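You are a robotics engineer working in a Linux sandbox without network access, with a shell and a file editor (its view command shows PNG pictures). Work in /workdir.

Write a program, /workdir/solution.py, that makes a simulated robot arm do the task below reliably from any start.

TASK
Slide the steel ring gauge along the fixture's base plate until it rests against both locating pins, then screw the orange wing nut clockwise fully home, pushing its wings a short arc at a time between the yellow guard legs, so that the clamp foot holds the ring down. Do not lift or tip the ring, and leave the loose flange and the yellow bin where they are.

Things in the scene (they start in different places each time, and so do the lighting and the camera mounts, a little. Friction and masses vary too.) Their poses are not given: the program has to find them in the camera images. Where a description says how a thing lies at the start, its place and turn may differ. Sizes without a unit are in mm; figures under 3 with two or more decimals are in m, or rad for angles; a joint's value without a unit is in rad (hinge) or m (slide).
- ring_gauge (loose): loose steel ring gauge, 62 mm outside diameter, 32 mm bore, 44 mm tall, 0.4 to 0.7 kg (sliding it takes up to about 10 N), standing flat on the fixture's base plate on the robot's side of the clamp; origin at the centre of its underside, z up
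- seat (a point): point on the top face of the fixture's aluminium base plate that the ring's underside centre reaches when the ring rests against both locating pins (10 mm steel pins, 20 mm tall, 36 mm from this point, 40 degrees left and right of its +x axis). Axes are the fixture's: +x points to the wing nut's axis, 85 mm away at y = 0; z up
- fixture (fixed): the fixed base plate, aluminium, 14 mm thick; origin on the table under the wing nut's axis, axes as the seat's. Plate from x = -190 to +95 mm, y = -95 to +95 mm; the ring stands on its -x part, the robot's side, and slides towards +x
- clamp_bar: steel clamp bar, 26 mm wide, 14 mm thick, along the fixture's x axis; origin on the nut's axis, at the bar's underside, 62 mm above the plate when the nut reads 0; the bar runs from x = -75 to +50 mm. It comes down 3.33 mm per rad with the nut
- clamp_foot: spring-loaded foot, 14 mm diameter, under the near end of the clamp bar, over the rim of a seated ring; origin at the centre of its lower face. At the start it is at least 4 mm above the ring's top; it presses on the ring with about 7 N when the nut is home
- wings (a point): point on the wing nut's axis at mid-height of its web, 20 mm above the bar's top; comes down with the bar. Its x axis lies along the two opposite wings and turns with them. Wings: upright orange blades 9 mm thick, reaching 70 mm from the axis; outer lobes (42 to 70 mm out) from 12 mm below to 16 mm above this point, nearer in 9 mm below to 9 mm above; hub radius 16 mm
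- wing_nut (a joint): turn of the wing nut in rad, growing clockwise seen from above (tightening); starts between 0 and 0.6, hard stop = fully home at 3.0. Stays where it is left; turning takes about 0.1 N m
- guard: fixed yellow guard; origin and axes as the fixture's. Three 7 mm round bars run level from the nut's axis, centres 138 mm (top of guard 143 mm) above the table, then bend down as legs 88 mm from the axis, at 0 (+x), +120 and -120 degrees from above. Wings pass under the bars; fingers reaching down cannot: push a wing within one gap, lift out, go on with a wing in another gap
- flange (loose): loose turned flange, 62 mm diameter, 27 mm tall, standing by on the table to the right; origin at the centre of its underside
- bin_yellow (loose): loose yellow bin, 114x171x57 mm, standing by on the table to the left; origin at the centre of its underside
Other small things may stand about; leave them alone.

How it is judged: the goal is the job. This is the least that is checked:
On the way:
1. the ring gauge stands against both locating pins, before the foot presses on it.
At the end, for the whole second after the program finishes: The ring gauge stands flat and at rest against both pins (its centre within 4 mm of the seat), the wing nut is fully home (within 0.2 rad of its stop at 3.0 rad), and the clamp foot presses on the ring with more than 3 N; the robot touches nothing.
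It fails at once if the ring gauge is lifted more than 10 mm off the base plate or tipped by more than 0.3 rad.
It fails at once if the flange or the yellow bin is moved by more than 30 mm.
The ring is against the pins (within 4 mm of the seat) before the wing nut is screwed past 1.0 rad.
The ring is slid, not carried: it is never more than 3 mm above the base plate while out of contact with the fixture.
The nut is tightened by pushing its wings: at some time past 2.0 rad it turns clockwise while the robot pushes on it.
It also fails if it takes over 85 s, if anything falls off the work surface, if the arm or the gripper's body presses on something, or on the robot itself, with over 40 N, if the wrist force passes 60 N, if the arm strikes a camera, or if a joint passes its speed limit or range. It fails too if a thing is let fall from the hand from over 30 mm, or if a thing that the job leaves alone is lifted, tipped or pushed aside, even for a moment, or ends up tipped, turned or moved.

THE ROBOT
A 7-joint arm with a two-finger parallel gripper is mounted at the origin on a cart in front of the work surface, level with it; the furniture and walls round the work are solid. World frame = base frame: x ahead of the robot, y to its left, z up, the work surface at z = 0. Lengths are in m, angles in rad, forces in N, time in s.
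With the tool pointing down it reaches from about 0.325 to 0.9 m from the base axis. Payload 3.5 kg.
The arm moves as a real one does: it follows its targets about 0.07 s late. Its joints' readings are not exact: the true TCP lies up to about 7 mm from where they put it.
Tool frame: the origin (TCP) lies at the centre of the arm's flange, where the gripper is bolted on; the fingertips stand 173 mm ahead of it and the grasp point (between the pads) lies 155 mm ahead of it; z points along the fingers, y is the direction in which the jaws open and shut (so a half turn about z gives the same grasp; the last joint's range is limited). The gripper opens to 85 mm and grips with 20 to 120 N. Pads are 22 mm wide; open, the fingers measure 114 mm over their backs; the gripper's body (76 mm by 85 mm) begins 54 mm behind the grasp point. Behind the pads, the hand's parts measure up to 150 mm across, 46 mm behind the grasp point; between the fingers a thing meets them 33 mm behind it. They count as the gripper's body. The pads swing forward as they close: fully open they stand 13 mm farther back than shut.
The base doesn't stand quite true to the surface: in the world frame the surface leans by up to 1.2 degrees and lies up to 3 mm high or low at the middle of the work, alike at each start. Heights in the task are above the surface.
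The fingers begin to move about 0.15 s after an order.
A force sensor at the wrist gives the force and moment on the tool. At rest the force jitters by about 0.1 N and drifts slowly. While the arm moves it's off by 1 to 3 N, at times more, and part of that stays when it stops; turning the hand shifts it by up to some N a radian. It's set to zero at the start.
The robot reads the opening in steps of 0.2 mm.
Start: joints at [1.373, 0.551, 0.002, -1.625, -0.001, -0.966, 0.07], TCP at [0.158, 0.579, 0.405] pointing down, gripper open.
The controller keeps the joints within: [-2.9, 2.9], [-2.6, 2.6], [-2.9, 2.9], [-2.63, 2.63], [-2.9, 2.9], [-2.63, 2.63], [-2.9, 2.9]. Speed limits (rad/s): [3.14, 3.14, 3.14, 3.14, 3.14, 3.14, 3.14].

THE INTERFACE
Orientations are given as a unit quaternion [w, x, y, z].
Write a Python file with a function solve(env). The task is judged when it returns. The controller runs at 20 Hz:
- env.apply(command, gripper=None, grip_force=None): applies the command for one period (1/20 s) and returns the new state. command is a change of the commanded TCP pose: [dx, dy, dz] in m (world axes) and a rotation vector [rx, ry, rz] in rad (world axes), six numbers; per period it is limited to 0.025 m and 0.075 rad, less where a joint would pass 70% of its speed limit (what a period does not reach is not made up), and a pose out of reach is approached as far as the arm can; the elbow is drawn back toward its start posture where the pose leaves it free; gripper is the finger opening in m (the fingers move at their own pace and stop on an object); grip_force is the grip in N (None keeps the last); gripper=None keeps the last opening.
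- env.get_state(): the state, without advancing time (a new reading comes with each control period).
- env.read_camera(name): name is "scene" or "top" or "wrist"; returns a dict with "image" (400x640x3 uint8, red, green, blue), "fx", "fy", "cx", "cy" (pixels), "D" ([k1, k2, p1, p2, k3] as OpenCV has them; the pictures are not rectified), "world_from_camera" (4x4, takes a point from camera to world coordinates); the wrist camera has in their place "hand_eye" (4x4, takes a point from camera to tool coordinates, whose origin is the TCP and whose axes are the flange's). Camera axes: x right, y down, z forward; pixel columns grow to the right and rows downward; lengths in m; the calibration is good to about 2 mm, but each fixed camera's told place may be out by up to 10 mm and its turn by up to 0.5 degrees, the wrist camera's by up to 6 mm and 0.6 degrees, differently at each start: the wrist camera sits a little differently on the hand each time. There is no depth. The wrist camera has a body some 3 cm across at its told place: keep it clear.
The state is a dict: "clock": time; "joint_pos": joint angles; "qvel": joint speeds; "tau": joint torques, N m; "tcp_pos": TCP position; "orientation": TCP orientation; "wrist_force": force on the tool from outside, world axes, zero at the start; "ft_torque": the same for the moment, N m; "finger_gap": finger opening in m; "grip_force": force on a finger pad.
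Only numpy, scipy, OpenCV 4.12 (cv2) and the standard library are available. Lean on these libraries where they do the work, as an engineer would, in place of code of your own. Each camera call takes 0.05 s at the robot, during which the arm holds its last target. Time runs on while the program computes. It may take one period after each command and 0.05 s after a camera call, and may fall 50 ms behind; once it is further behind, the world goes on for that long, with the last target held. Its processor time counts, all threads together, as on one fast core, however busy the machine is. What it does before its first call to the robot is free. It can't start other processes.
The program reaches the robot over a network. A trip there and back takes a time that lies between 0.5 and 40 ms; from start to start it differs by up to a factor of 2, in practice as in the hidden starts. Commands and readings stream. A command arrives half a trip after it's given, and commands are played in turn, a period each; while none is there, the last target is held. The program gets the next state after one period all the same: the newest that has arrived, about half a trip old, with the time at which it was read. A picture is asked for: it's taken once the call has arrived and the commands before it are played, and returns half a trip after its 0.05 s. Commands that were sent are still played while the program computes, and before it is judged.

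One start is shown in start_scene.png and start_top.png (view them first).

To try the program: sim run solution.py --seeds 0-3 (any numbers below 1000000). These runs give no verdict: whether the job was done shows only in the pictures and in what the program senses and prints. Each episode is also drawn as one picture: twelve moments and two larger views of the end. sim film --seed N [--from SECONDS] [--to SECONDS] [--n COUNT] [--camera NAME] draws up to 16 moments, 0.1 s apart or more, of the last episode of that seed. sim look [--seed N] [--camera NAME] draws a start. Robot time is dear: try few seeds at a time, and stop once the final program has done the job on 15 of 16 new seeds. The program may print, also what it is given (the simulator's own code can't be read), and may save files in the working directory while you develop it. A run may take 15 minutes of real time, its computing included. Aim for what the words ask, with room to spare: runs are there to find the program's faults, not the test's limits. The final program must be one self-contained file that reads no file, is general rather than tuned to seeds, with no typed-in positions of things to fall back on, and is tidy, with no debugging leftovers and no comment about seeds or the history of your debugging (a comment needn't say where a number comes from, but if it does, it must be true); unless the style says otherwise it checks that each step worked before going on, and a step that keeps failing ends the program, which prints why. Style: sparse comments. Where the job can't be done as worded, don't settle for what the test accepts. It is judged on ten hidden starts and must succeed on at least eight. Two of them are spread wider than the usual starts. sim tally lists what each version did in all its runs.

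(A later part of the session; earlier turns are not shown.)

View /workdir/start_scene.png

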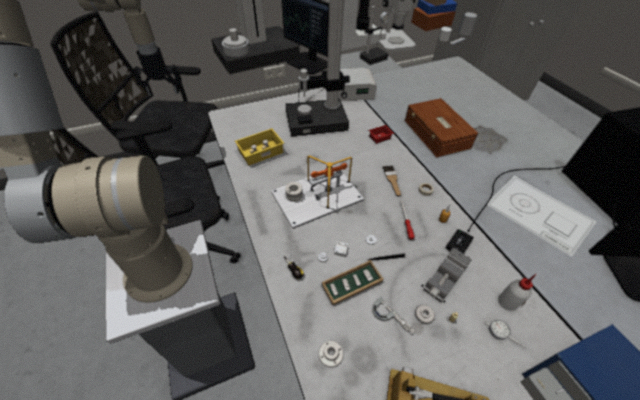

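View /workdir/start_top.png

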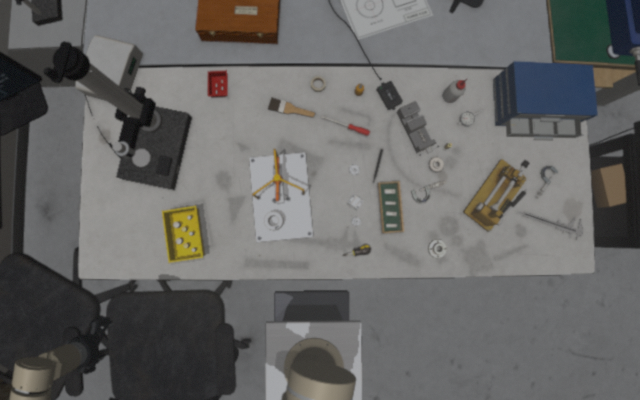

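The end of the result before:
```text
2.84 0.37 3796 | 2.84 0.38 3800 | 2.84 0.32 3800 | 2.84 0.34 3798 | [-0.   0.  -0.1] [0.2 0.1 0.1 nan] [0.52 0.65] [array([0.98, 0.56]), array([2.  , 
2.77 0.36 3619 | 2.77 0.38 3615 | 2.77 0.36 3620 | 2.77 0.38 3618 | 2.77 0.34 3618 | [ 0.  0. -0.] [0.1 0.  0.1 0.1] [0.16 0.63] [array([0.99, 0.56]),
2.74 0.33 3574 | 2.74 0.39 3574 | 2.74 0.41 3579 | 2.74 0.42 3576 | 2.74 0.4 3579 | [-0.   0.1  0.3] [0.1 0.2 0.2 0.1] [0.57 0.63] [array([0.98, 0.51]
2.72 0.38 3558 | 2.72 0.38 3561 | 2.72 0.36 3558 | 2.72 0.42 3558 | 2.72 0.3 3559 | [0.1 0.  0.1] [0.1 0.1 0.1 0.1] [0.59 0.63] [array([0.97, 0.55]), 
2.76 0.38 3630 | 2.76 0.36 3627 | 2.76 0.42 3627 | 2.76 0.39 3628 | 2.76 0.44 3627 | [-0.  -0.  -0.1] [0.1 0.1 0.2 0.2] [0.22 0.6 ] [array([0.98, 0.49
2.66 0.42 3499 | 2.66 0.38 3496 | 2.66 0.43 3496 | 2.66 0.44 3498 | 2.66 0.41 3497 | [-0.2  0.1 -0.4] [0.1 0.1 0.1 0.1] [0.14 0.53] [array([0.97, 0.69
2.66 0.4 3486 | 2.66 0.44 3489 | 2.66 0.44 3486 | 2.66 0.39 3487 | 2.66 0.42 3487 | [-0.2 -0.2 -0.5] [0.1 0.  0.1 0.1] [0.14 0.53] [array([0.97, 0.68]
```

```bash
cd /workdir; sim run solution.py --seeds 200-207 | grep -v drawn
```

```text
seed 200: ran (54.13 s, 2.05 s of it while the program computed)
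  peaks (forces smoothed over 0.04 s; joint_speed as a share of its limit): {'wrist_N': 15.74, 'joint_speed': 0.38}
  printed:
    fixture fit: 12 screw sightings, 0.67 px
    ring [-35.9  -2.1] mm from the seat (score 0.69)
    nut at 0.08 rad (score 0.54)
    pushing with 14.9 N, 0.8 N sideways, fingers 3.3 mm past the expected stop
    ring [0.1 1.1] mm from the seat (score 0.58)
    stroke to 0.98 rad
    nut at 0.98 rad (score 0.52)
    stroke to 2.01 rad
    nut at 2.00 rad (score 0.71)
    stroke to 2.83 rad, hard stop felt
    nut at 2.85 rad (score 0.54)
    done: ring seated, nut against a hard stop at 2.85 rad (nominal home 3.0)
seed 201: ran (55.12 s, 1.62 s of it while the program computed)
  peaks (forces smoothed over 0.04 s; joint_speed as a share of its limit): {'wrist_N': 16.05, 'joint_speed': 0.4}
  printed:
    fixture fit: 10 screw sightings, 0.61 px
    ring [-47.6 -34.6] mm from the seat (score 0.75)
    nut at 0.05 rad (score 0.46)
    pushing with 15.3 N, 0.4 N sideways, fingers 3.3 mm past the expected stop
    ring [0.1 0.6] mm from the seat (score 0.60)
    stroke to 0.99 rad
    nut at 0.98 rad (score 0.55)
    stroke to 2.01 rad
    nut at 2.03 rad (score 0.70)
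    stroke to 2.83 rad, hard stop felt
    nut at 2.85 rad (score 0.49)
    done: ring seated, nut against a hard stop at 2.85 rad (nominal home 3.0)
seed 202: ran (55.89 s, 1.97 s of it while the program computed)
  peaks (forces smoothed over 0.04 s; joint_speed as a share of its limit): {'wrist_N': 15.52, 'joint_speed': 0.46}
  printed:
    fixture fit: 13 screw sightings, 0.58 px
    ring [-42.6  40.6] mm from the seat (score 0.73)
    nut at 0.08 rad (score 0.54)
    pushing with 15.1 N, -0.3 N sideways, fingers 4.0 mm past the expected stop
    ring [0.1 0.6] mm from the seat (score 0.63)
    stroke to 0.99 rad
    nut at 0.99 rad (score 0.56)
    stroke to 2.01 rad
    nut at 2.01 rad (score 0.71)
    stroke to 2.84 rad, hard stop felt
    nut at 2.86 rad (score 0.54)
    done: ring seated, nut against a hard stop at 2.86 rad (nominal home 3.0)
seed 203: ran (54.78 s, 1.91 s of it while the program computed)
  peaks (forces smoothed over 0.04 s; joint_speed as a share of its limit): {'wrist_N': 15.59, 'joint_speed': 0.38}
  printed:
    fixture fit: 11 screw sightings, 0.72 px
    ring [-60.6  28.6] mm from the seat (score 0.62)
    nut at 0.28 rad (score 0.61)
    pushing with 15.1 N, 0.7 N sideways, fingers 3.1 mm past the expected stop
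    ring [0.4 0.9] mm from the seat (score 0.58)
    stroke to 0.99 rad
    nut at 0.98 rad (score 0.51)
    stroke to 2.01 rad
    nut at 2.03 rad (score 0.71)
    stroke to 2.83 rad, hard stop felt
    nut at 2.85 rad (score 0.55)
    done: ring seated, nut against a hard stop at 2.85 rad (nominal home 3.0)
seed 204: ran (52.35 s, 0.79 s of it while the program computed)
  peaks (forces smoothed over 0.04 s; joint_speed as a share of its limit): {'wrist_N': 16.35, 'joint_speed': 0.5}
  printed:
    fixture fit: 12 screw sightings, 0.69 px
    ring [-55.6 -28.4] mm from the seat (score 0.70)
    nut at 0.31 rad (score 0.64)
    pushing with 15.7 N, 0.6 N sideways, fingers 3.1 mm past the expected stop
    ring [0.1 0.9] mm from the seat (score 0.60)
    stroke to 0.98 rad
    nut at 0.98 rad (score 0.53)
    stroke to 2.01 rad
    nut at 2.03 rad (score 0.74)
    stroke to 2.83 rad, hard stop felt
    nut at 2.85 rad (score 0.55)
    done: ring seated, nut against a hard stop at 2.85 rad (nominal home 3.0)
seed 205: ran (52.13 s, 1.32 s of it while the program computed)
  peaks (forces smoothed over 0.04 s; joint_speed as a share of its limit): {'wrist_N': 16.51, 'joint_speed': 0.38}
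  printed:
    fixture fit: 11 screw sightings, 0.80 px
    ring [-33.6  -6.4] mm from the seat (score 0.74)
    nut at 0.26 rad (score 0.63)
    pushing with 14.9 N, 0.7 N sideways, fingers 3.0 mm past the expected stop
    ring [-0.1  0.6] mm from the seat (score 0.62)
    stroke to 0.99 rad
    nut at 0.99 rad (score 0.52)
    stroke to 2.01 rad
    nut at 2.03 rad (score 0.75)
    stroke to 2.82 rad, hard stop felt
    nut at 2.85 rad (score 0.58)
    done: ring seated, nut against a hard stop at 2.85 rad (nominal home 3.0)
seed 206: ran (52.15 s, 0.88 s of it while the program computed)
  peaks (forces smoothed over 0.04 s; joint_speed as a share of its limit): {'wrist_N': 15.81, 'joint_speed': 0.47}
  printed:
    fixture fit: 12 screw sightings, 0.76 px
    ring [-37.6 -34.1] mm from the seat (score 0.82)
    nut at 0.48 rad (score 0.65)
    pushing with 14.9 N, 0.7 N sideways, fingers 3.1 mm past the expected stop
    ring [ 0.4 -0.1] mm from the seat (score 0.61)
    stroke to 0.98 rad
    nut at 0.97 rad (score 0.50)
    stroke to 2.01 rad
    nut at 2.01 rad (score 0.73)
    stroke to 2.83 rad, hard stop felt
    nut at 2.85 rad (score 0.57)
    done: ring seated, nut against a hard stop at 2.85 rad (nominal home 3.0)
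seed 207: ran (53.18 s, 1.15 s of it while the program computed)
  peaks (forces smoothed over 0.04 s; joint_speed as a share of its limit): {'wrist_N': 17.22, 'joint_speed': 0.38}
  printed:
    fixture fit: 13 screw sightings, 0.69 px
    ring [-34.4  -8.6] mm from the seat (score 0.74)
    nut at 0.01 rad (score 0.51)
    pushing with 14.5 N, 0.2 N sideways, fingers 3.6 mm past the expected stop
    ring [0.6 0.4] mm from the seat (score 0.63)
    stroke to 0.99 rad
    nut at 0.99 rad (score 0.53)
    stroke to 2.01 rad
    nut at 2.03 rad (score 0.75)
    stroke to 2.83 rad, hard stop felt
    nut at 2.85 rad (score 0.58)
    done: ring seated, nut against a hard stop at 2.85 rad (nominal home 3.0)
8 run
```

```bash
cd /workdir; sim run solution.py --seeds 208-215 | grep -v "stroke to\|fixture fit"; sim tally
```

```text
seed 208: ran (52.09 s, 1.68 s of it while the program computed)
  peaks (forces smoothed over 0.04 s; joint_speed as a share of its limit): {'wrist_N': 15.55, 'joint_speed': 0.41}
  printed:
    ring [-52.4  15.6] mm from the seat (score 0.71)
    nut at 0.47 rad (score 0.65)
    pushing with 15.2 N, 0.9 N sideways, fingers 3.0 mm past the expected stop
    ring [-0.6  1.4] mm from the seat (score 0.66)
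    nut at 0.98 rad (score 0.55)
    nut at 2.01 rad (score 0.73)
    nut at 2.85 rad (score 0.57)
    done: ring seated, nut against a hard stop at 2.85 rad (nominal home 3.0)
seed 209: ran (53.18 s, 1.77 s of it while the program computed)
  peaks (forces smoothed over 0.04 s; joint_speed as a share of its limit): {'wrist_N': 16.02, 'joint_speed': 0.49}
  printed:
    ring [-32.4 -46.6] mm from the seat (score 0.71)
    nut at 0.46 rad (score 0.65)
    pushing with 14.7 N, 1.0 N sideways, fingers 2.4 mm past the expected stop
    ring [-0.9  0.6] mm from the seat (score 0.68)
    nut at 0.97 rad (score 0.53)
    nut at 2.01 rad (score 0.73)
    nut at 2.86 rad (score 0.53)
    done: ring seated, nut against a hard stop at 2.86 rad (nominal home 3.0)
seed 210: ran (52.5 s, 1.52 s of it while the program computed)
  peaks (forces smoothed over 0.04 s; joint_speed as a share of its limit): {'wrist_N': 17.28, 'joint_speed': 0.39}
  printed:
    ring [-36.6 -10.6] mm from the seat (score 0.74)
    nut at 0.43 rad (score 0.66)
    pushing with 14.6 N, 0.4 N sideways, fingers 3.3 mm past the expected stop
    ring [-0.1  1.6] mm from the seat (score 0.63)
    nut at 0.98 rad (score 0.57)
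    nut at 2.01 rad (score 0.71)
    nut at 2.85 rad (score 0.54)
    done: ring seated, nut against a hard stop at 2.85 rad (nominal home 3.0)
seed 211: ran (52.69 s, 0.82 s of it while the program computed)
  peaks (forces smoothed over 0.04 s; joint_speed as a share of its limit): {'wrist_N': 15.12, 'joint_speed': 0.4}
  printed:
    ring [-29.6  50.9] mm from the seat (score 0.76)
    nut at 0.46 rad (score 0.68)
    pushing with 14.8 N, 0.6 N sideways, fingers 3.4 mm past the expected stop
    ring [0.4 0.1] mm from the seat (score 0.56)
    nut at 0.98 rad (score 0.54)
    nut at 2.03 rad (score 0.76)
    nut at 2.85 rad (score 0.57)
    done: ring seated, nut against a hard stop at 2.85 rad (nominal home 3.0)
seed 212: ran (53.96 s, 1.43 s of it while the program computed)
  peaks (forces smoothed over 0.04 s; joint_speed as a share of its limit): {'wrist_N': 15.66, 'joint_speed': 0.47}
  printed:
    ring [-42.4  36.4] mm from the seat (score 0.73)
    nut at 0.30 rad (score 0.65)
    pushing with 15.4 N, -0.5 N sideways, fingers 4.1 mm past the expected stop
    ring [0.4 0.6] mm from the seat (score 0.49)
    nut at 0.98 rad (score 0.55)
    nut at 2.02 rad (score 0.73)
    nut at 2.85 rad (score 0.55)
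    done: ring seated, nut against a hard stop at 2.85 rad (nominal home 3.0)
seed 213: ran (54.05 s, 0.98 s of it while the program computed)
  peaks (forces smoothed over 0.04 s; joint_speed as a share of its limit): {'wrist_N': 15.64, 'joint_speed': 0.38}
  printed:
    ring [-55.4  30.4] mm from the seat (score 0.72)
    nut at 0.21 rad (score 0.58)
    pushing with 15.2 N, 0.5 N sideways, fingers 3.5 mm past the expected stop
    ring [-0.4  0.6] mm from the seat (score 0.62)
    nut at 0.99 rad (score 0.55)
    nut at 2.01 rad (score 0.65)
    nut at 2.85 rad (score 0.54)
    done: ring seated, nut against a hard stop at 2.85 rad (nominal home 3.0)
seed 214: ran (53.33 s, 0.86 s of it while the program computed)
  peaks (forces smoothed over 0.04 s; joint_speed as a share of its limit): {'wrist_N': 15.51, 'joint_speed': 0.38}
  printed:
    ring [-56.6  10.1] mm from the seat (score 0.77)
    nut at 0.06 rad (score 0.53)
    pushing with 15.2 N, 0.3 N sideways, fingers 2.9 mm past the expected stop
    ring [-0.1  0.6] mm from the seat (score 0.62)
    nut at 0.99 rad (score 0.54)
    nut at 2.03 rad (score 0.73)
    nut at 2.85 rad (score 0.57)
    done: ring seated, nut against a hard stop at 2.85 rad (nominal home 3.0)
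seed 215: ran (54.02 s, 2.0 s of it while the program computed)
  peaks (forces smoothed over 0.04 s; joint_speed as a share of its limit): {'wrist_N': 16.07, 'joint_speed': 0.4}
  printed:
    ring [-53.4 -52.1] mm from the seat (score 0.70)
    nut at 0.59 rad (score 0.64)
    pushing with 14.9 N, -0.4 N sideways, fingers 3.3 mm past the expected stop
    ring [0.4 0.4] mm from the seat (score 0.66)
    nut at 0.99 rad (score 0.52)
    nut at 2.03 rad (score 0.75)
    nut at 2.85 rad (score 0.58)
    done: ring seated, nut against a hard stop at 2.85 rad (nominal home 3.0)
seed 208 drawn, picture: /workdir/pics/film_44_208.png
seed 209 drawn, picture: /workdir/pics/film_44_209.png
seed 210 drawn, picture: /workdir/pics/film_44_210.png
seed 211 drawn, picture: /workdir/pics/film_44_211.png
seed 212 drawn, picture: /workdir/pics/film_44_212.png
seed 213 drawn, picture: /workdir/pics/film_44_213.png
seed 214 drawn, picture: /workdir/pics/film_44_214.png
seed 215 drawn, picture: /workdir/pics/film_44_215.png
8 run
version 1, probe.py: 6 runs, on seeds 0-5; peak wrist force 0 N, highest fall 0 mm, largest shift of a thing to be left alone 0 mm
version 2, probe.py: 2 runs, on seeds 0-1; peak wrist force 1 N, highest fall 0 mm, largest shift of a thing to be left alone 0 mm
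version 3, probe.py: 2 runs, on seeds 2-3; peak wrist force 10 N, highest fall 0 mm, largest shift of a thing to be left alone 0 mm
version 4, dev.py: 1 runs, on seeds 0; peak wrist force 23 N, highest fall 0 mm, largest shift of a thing to be left alone 0 mm
version 5, probe.py: 1 runs, on seeds 2; peak wrist force 70 N, highest fall 0 mm, largest shift of a thing to be left alone 0 mm
version 6, probe.py: 1 runs, on seeds 3; peak wrist force 9 N, highest fall 0 mm, largest shift of a thing to be left alone 0 mm
version 7, probe.py: 1 runs, on seeds 1; peak wrist force 9 N, highest fall 0 mm, largest shift of a thing to be left alone 0 mm
version 8, dev.py: 4 runs, on seeds 2-5; peak wrist force 16 N, highest fall 0 mm, largest shift of a thing to be left alone 0 mm
version 9, solution.py: 8 runs, on seeds 100-107; peak wrist force 16 N, highest fall 0 mm, largest shift of a thing to be left alone 0 mm
version 10, dev.py: 1 runs, on seeds 103; peak wrist force 16 N, highest fall 0 mm, largest shift of a thing to be left alone 0 mm
version 11, dev.py: 1 runs, on seeds 103; peak wrist force 16 N, highest fall 0 mm, largest shift of a thing to be left alone 0 mm
version 12, solution.py as it stands: 16 runs, on seeds 200-215; peak wrist force 17 N, highest fall 0 mm, largest shift of a thing to be left alone 0 mm
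```

View /workdir/pics/film_44_211.png

```bash
cd /workdir; rm -f probe.py dev.py devtail.py base.py vis.py v.py t?.py t10.py lg.py lq.py; rm -rf d; sed -n '1,36p;240,520p' solution.py; ls
```

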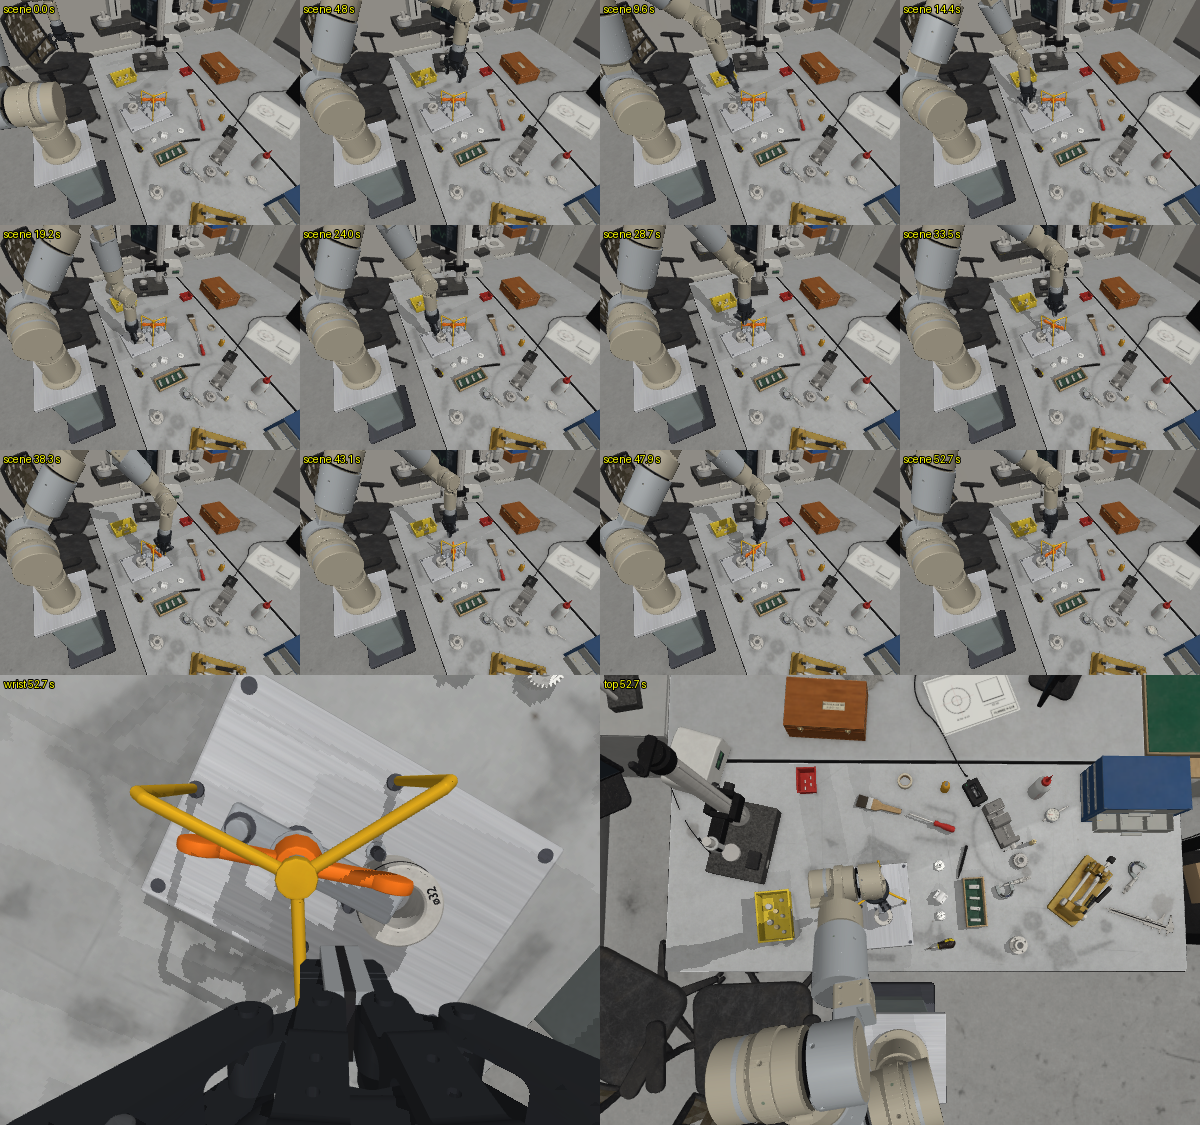

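```text
"""Slide the ring gauge onto its pins, then push the wing nut home between the guard legs.

Points are in the fixture's frame unless named otherwise; angles round the nut run clockwise.
"""
import cv2
import numpy as np
from scipy.optimize import brentq, least_squares
from scipy.spatial.transform import Rotation as Rot

cv2.setNumThreads(1)

DT = 0.05
DEADLINE = 72.0
TIP = 0.173
WRIST_LIMIT = 2.7
PAD_HALF_WIDTH, PAD_THICKNESS = 0.011, 0.0075

PLATE_Z = 0.014
SCREWS = np.array([[x, y, 0.015] for x in (-0.178, 0.083) for y in (-0.083, 0.083)])
SEAT = np.array([-0.085, 0.0])
RING_R, BORE_R, RING_TOP = 0.031, 0.016, 0.058
GUARD_Z, GUARD_R = 0.138, 0.088
GAP = 2 * np.pi / 3
WING_HALF_THICKNESS = 0.0045
HOME = 3.0
# On its way down a wing meets the clamp's guide post (14 mm thick, 40 mm from the axis) before HOME.
POST_STOP = np.pi - np.arcsin((0.007 + WING_HALF_THICKNESS) / 0.040)

CLEAR_Z = 0.165
SLIDE_Z = PLATE_Z + 0.009
SLIDE_OPENING = 0.030
SEAT_TOLERANCE = 0.0025
PUSH_Z, PUSH_R = 0.108, 0.060
BAR_STANDOFF = np.radians(19.5)  # nearest the fingers' centre comes to a guard bar
FIRST_REACHABLE = np.radians(47)  # a wing this far into a gap leaves room for the fingers behind it

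            mask = np.zeros(votes.shape, np.uint8)
            for part in parts:
                corners = (16 * project(v, camera, transform(wings, part))).astype(np.int32)
                cv2.fillConvexPoly(mask, cv2.convexHull(corners), 1, shift=4)
            count = cv2.countNonZero(mask)
            total, area = total + cv2.mean(votes, mask)[0] * count, area + count
        return total / max(area, 1)

    turn = max(guess + np.radians(np.arange(-80, 81, 4)), key=cover)
    turn = max(turn + np.radians(np.arange(-4, 4.1, 0.5)), key=cover)
    return turn, cover(turn)


# ---------------------------------------------------------------- motion

class Arm:
    """Moves the fingertips in the fixture's frame."""

    def __init__(self, env, fixture):
        self.env, self.state = env, env.get_state()
        self.set_fixture(fixture)

    def set_fixture(self, fixture):
        self.fixture, self.axes = fixture, Rot.from_matrix(fixture[:3, :3])
        self.tip, self.rot = self.measured()

    def tcp(self):
        return pose(self.state["tcp_pos"], Rot.from_quat(self.state["orientation"], scalar_first=True))

    def measured(self):
        T = np.linalg.inv(self.fixture) @ self.tcp()
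        return transform(T, [0, 0, TIP]), Rot.from_matrix(T[:3, :3])

    def force(self):
        return self.axes.inv().apply(self.state["wrist_force"])

    def twist(self, rot):
        """How far rot turns the hand from facing away from the base: about the last joint's travel."""
        x, y, _ = (self.axes * rot).apply([1, 0, 0])
        return np.angle(complex(x, y) / complex(*self.fixture[:2, 3]))

    def step(self, tip, rot, **grip):
        shift = (tip - rot.apply([0, 0, TIP])) - (self.tip - self.rot.apply([0, 0, TIP]))
        turn = (rot * self.rot.inv()).as_rotvec()
        self.state = self.env.apply(self.axes.apply([shift, turn]).ravel(), **grip)
        self.tip, self.rot = np.array(tip, float), rot
        if abs(self.state["joint_pos"][6]) > WRIST_LIMIT:
            raise StepFailed("the last joint is about to reach its limit")

    def hold(self, seconds, **grip):
        for _ in range(round(seconds / DT)):
            self.step(self.tip, self.rot, **grip)

    def tare(self):
        self.hold(0.2)
        readings = []
        for _ in range(3):
            self.hold(DT)
            readings.append(self.force())
        return np.mean(readings, 0)

    def follow(self, path, seconds, limit=np.inf):
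        """Ease along path(0..1); False if the force changes by more than limit on the way."""
        before = self.force()
        for u in np.linspace(0, 1, max(int(np.ceil(seconds / DT)), 3) + 1)[1:]:
            self.step(*path(u * u * (3 - 2 * u)))
            if np.linalg.norm(self.force() - before) > limit:
                return False
        return True

    def move(self, tip, rot=None, speed=0.35, limit=np.inf):
        start, rot0 = self.tip, self.rot
        shift = np.asarray(tip) - start
        rot = rot0 if rot is None else rot
        turn = (rot * rot0.inv()).as_rotvec()
        if abs(self.twist(rot) - self.twist(rot0) - turn[2]) > np.pi:
            # The short way round would wind the last joint into its limit.
            turn *= 1 - 2 * np.pi / np.linalg.norm(turn)
        length = np.linalg.norm(shift)
        seconds = max(1.5 * length / speed, np.sqrt(6 * length / 1.2), 1.5 * np.linalg.norm(turn) / 1.3)
        return self.follow(lambda u: (start + u * shift, Rot.from_rotvec(u * turn) * rot0), seconds, limit)

    def rise(self, z=CLEAR_Z):
        self.move([*self.tip[:2], z], speed=0.2)

    def enter(self, xy, rot, top, bottom):
        """Come down from clear height, feeling the way from top to bottom; back out if blocked."""
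        self.move([*xy, CLEAR_Z], rot)
        self.move([*xy, top], speed=0.2)
        self.hold(0.2)
        if self.move([*xy, bottom], speed=0.05, limit=6):
            self.hold(0.2)
            if np.linalg.norm(self.measured()[0] - self.tip) < 0.004:
                return True
        print("the fingers did not get down to their place")
        self.rise()
        return False

    def look(self, target, rot, distance):
        """Wrist picture of target from a TCP that far away along the fingers."""
        self.move(target - rot.apply([0.02, -0.015, distance - TIP]), rot)
        self.hold(0.35)
        view = dict(self.env.read_camera("wrist"))
        self.hold(DT)
        view["tcp"] = self.tcp()
        # At rest in free space the reading shows where the controller's target is.
        self.tip, self.rot = self.measured()
        return view

    def set_opening(self, opening):
        for _ in range(40):
            self.hold(DT, gripper=opening, grip_force=60)
            if abs(self.state["finger_gap"] - opening) < 0.002:
                return
        raise StepFailed("the fingers do not reach their opening")

    def check_time(self):
        if self.state["clock"] > DEADLINE:
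            raise StepFailed("out of time")


def leaning(yaw, about_x, about_y):
    return Rot.from_rotvec(np.radians([about_x, about_y, 0])) * down(np.radians(yaw))


# ---------------------------------------------------------------- the job

def locate_roughly(env):
    for name in ("top", "top", "scene"):
        rough, score = find_guard(env.read_camera(name))
        if score > 0.5:
            return rough
    raise StepFailed("the guard is not to be seen in the fixed cameras")


def survey(arm):
    """Pictures from differently turned and tilted hands, which also show the hand-eye error."""
    stations = [leaning(70, 0, 0), leaning(-10, 0, 12), leaning(-75, 18, 0), leaning(0, 0, -15)]
    for distance in (0.41, 0.45):
        views = [arm.look(np.array([-0.04, 0, 0.04]), rot, distance) for rot in stations]
        fit = fit_fixture(views, arm.fixture)
        if fit is not None:
            arm.hold(DT)
            arm.set_fixture(fit[0])
            return views, fit[1]
    raise StepFailed("the fixture does not fit the wrist pictures")


def measure_ring(arm, views, eye):
    ring, score = find_ring(views, arm.fixture, eye)
    print(f"ring {np.round(1000 * (ring - SEAT), 1)} mm from the seat (score {score:.2f})")
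    if score < 0.35:
        raise StepFailed("the ring is not to be seen")
    return ring


def measure_turn(arm, views, eye, guess):
    turn, score = find_turn(views, arm.fixture, eye, guess)
    print(f"nut at {turn:.2f} rad (score {score:.2f})")
    if score < 0.15:
        raise StepFailed("the wings are not to be seen")
    return turn


def slide_ring(arm, ring):
    """Push the ring low down, cradled between two fingers; True if it was felt to stop at the seat."""
    behind = PAD_HALF_WIDTH + np.sqrt(RING_R ** 2 - (SLIDE_OPENING / 2) ** 2)

    def hand(centre, yaw, back=0.0):
        # The slight lean makes the tips, not the pads' upper ends, meet the ring.
        rot = down(yaw) * Rot.from_euler("y", 0.04)
        return np.r_[centre - (behind + back) * heading(yaw), SLIDE_Z], rot

    # The ring follows a curve that meets the fixture's axis just short of the seat.
    goal = SEAT - [0.006, 0]
    curved = ring[0] < goal[0] - 0.006
    bend = np.array([goal[0] - 0.35 * (goal[0] - ring[0]), 0])

    def curve(u, back=0.0):
        tangent = (1 - u) * (bend - ring) + u * (goal - bend)
        centre = (1 - u) ** 2 * ring + 2 * u * (1 - u) * bend + u * u * goal
        return hand(centre, np.arctan2(tangent[1], tangent[0]), back)

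    tip, rot = curve(0, 0.008) if curved else hand(ring, 0, 0.008)
    arm.set_opening(SLIDE_OPENING)
    if not arm.enter(tip[:2], rot, RING_TOP + 0.008, SLIDE_Z):
        return False
    if curved:
        arm.move(*curve(0), speed=0.025)
        if not arm.follow(curve, 1.0 + np.linalg.norm(goal - ring) / 0.025, limit=25):
            print("the ring jammed on the way")
            arm.move(arm.tip - arm.rot.apply([0.012, 0, 0]) * [1, 1, 0], speed=0.05)
            arm.rise()
            return False
        arm.move(*hand(goal, 0, 0.004), speed=0.03)

    seated = press_on_pins(arm, SEAT[0] - behind)
    arm.move(arm.tip - [0.015, 0, 0], speed=0.05)
    arm.rise()
    return seated


def press_on_pins(arm, seated_x):
    """Creep along +x up to a firm push, yielding across the push so that the pins centre the ring."""
    firm = 16.0
    zero = arm.tare()
    pressed = 0
    for _ in range(110):
        fx, fy, fz = arm.force() - zero
        advance = np.clip(0.00006 * (firm + fx), -0.0004, 0.0004)
        across = np.clip([0.00004 * fy, 0.00001 * fz], -0.0002, 0.0002) * (-fx > 5)
        arm.step(arm.tip + [advance, *across], arm.rot)
        past = arm.measured()[0][0] - seated_x
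        pressed = pressed + 1 if -fx > firm - 2 else 0
        if pressed >= 12 or past > 0.009:
            break
    print(f"pushing with {-fx:.1f} N, {fy:.1f} N sideways, fingers {1000 * past:.1f} mm past the expected stop")
    return pressed >= 12 and abs(past) < 0.006


def seat_ring(arm, eye, ring):
    for _ in range(3):
        arm.check_time()
        felt = slide_ring(arm, ring)
        view = arm.look(np.array([-0.06, 0, 0.06]), leaning(0, 0, -15), 0.33)
        ring = measure_ring(arm, [view], eye)
        if felt and np.linalg.norm(ring - SEAT) < SEAT_TOLERANCE:
            return
    raise StepFailed("the ring does not seat against both pins")


def jaw_angle(place):
    """Direction of the jaws' axis with the fingers at place in a gap: along the bar at either end."""
    return GAP * (place - BAR_STANDOFF) / (GAP - 2 * BAR_STANDOFF)


def wing_angle(place):
    """Where in the gap a wing lies when the shut fingers at place touch it."""
    jaw = jaw_angle(place)
    front = PUSH_R * heading(place) + PAD_HALF_WIDTH * heading(jaw + np.pi / 2)
    corners = [front + side * PAD_THICKNESS * heading(jaw) for side in (1, -1)]
    return max(np.arctan2(y, x) + np.arcsin(WING_HALF_THICKNESS / np.hypot(x, y)) for x, y in corners)


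def finger_place(wing):
    return brentq(lambda place: wing_angle(place) - wing, -0.2, GAP + 0.2)


def push_wing(arm, turn):
    """One stroke within one gap. Returns the turn expected after it and whether the stop was felt."""
    wing = min((turn, turn + np.pi), key=lambda a: (a - FIRST_REACHABLE) % GAP)
    bar = GAP * np.floor(wing / GAP)
    last = GAP - BAR_STANDOFF
    first = max(finger_place(wing - bar) - np.radians(10), BAR_STANDOFF)
    stop = wing - bar + POST_STOP - turn
    finishing = stop < wing_angle(last) + np.radians(5)
    end = max(finger_place(stop) - np.radians(6), first) if finishing else last

    # Of the two equivalent hand turns, take the one that keeps the last joint nearer mid-range.
    middle = -bar - jaw_angle((first + end) / 2)
    quarter = min((np.pi / 2, -np.pi / 2), key=lambda q: abs(arm.twist(down(middle + q))))

    def hand(place):
        return np.r_[PUSH_R * heading(-bar - place), PUSH_Z], down(quarter - bar - jaw_angle(place))

    def sweep(a, b, limit=np.inf):
        return arm.follow(lambda u: hand(a + u * (b - a)), 0.3 + 1.5 * abs(b - a) / 0.7, limit)

    def place_of(tip):
        return (-np.arctan2(tip[1], tip[0]) - bar + 0.5) % (2 * np.pi) - 0.5

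    tip, rot = hand(first)
    if not arm.enter(tip[:2], rot, GUARD_Z + 0.012, PUSH_Z):
        return turn, False
    free = sweep(first, end, limit=14)
    if not free:
        print("the stroke was blocked")
    stopped = False
    if finishing and free:
        zero = arm.tare()
        for place in np.arange(end, last + np.radians(1), np.radians(0.3)):
pics
solution.py
start_scene.png
start_top.png
```

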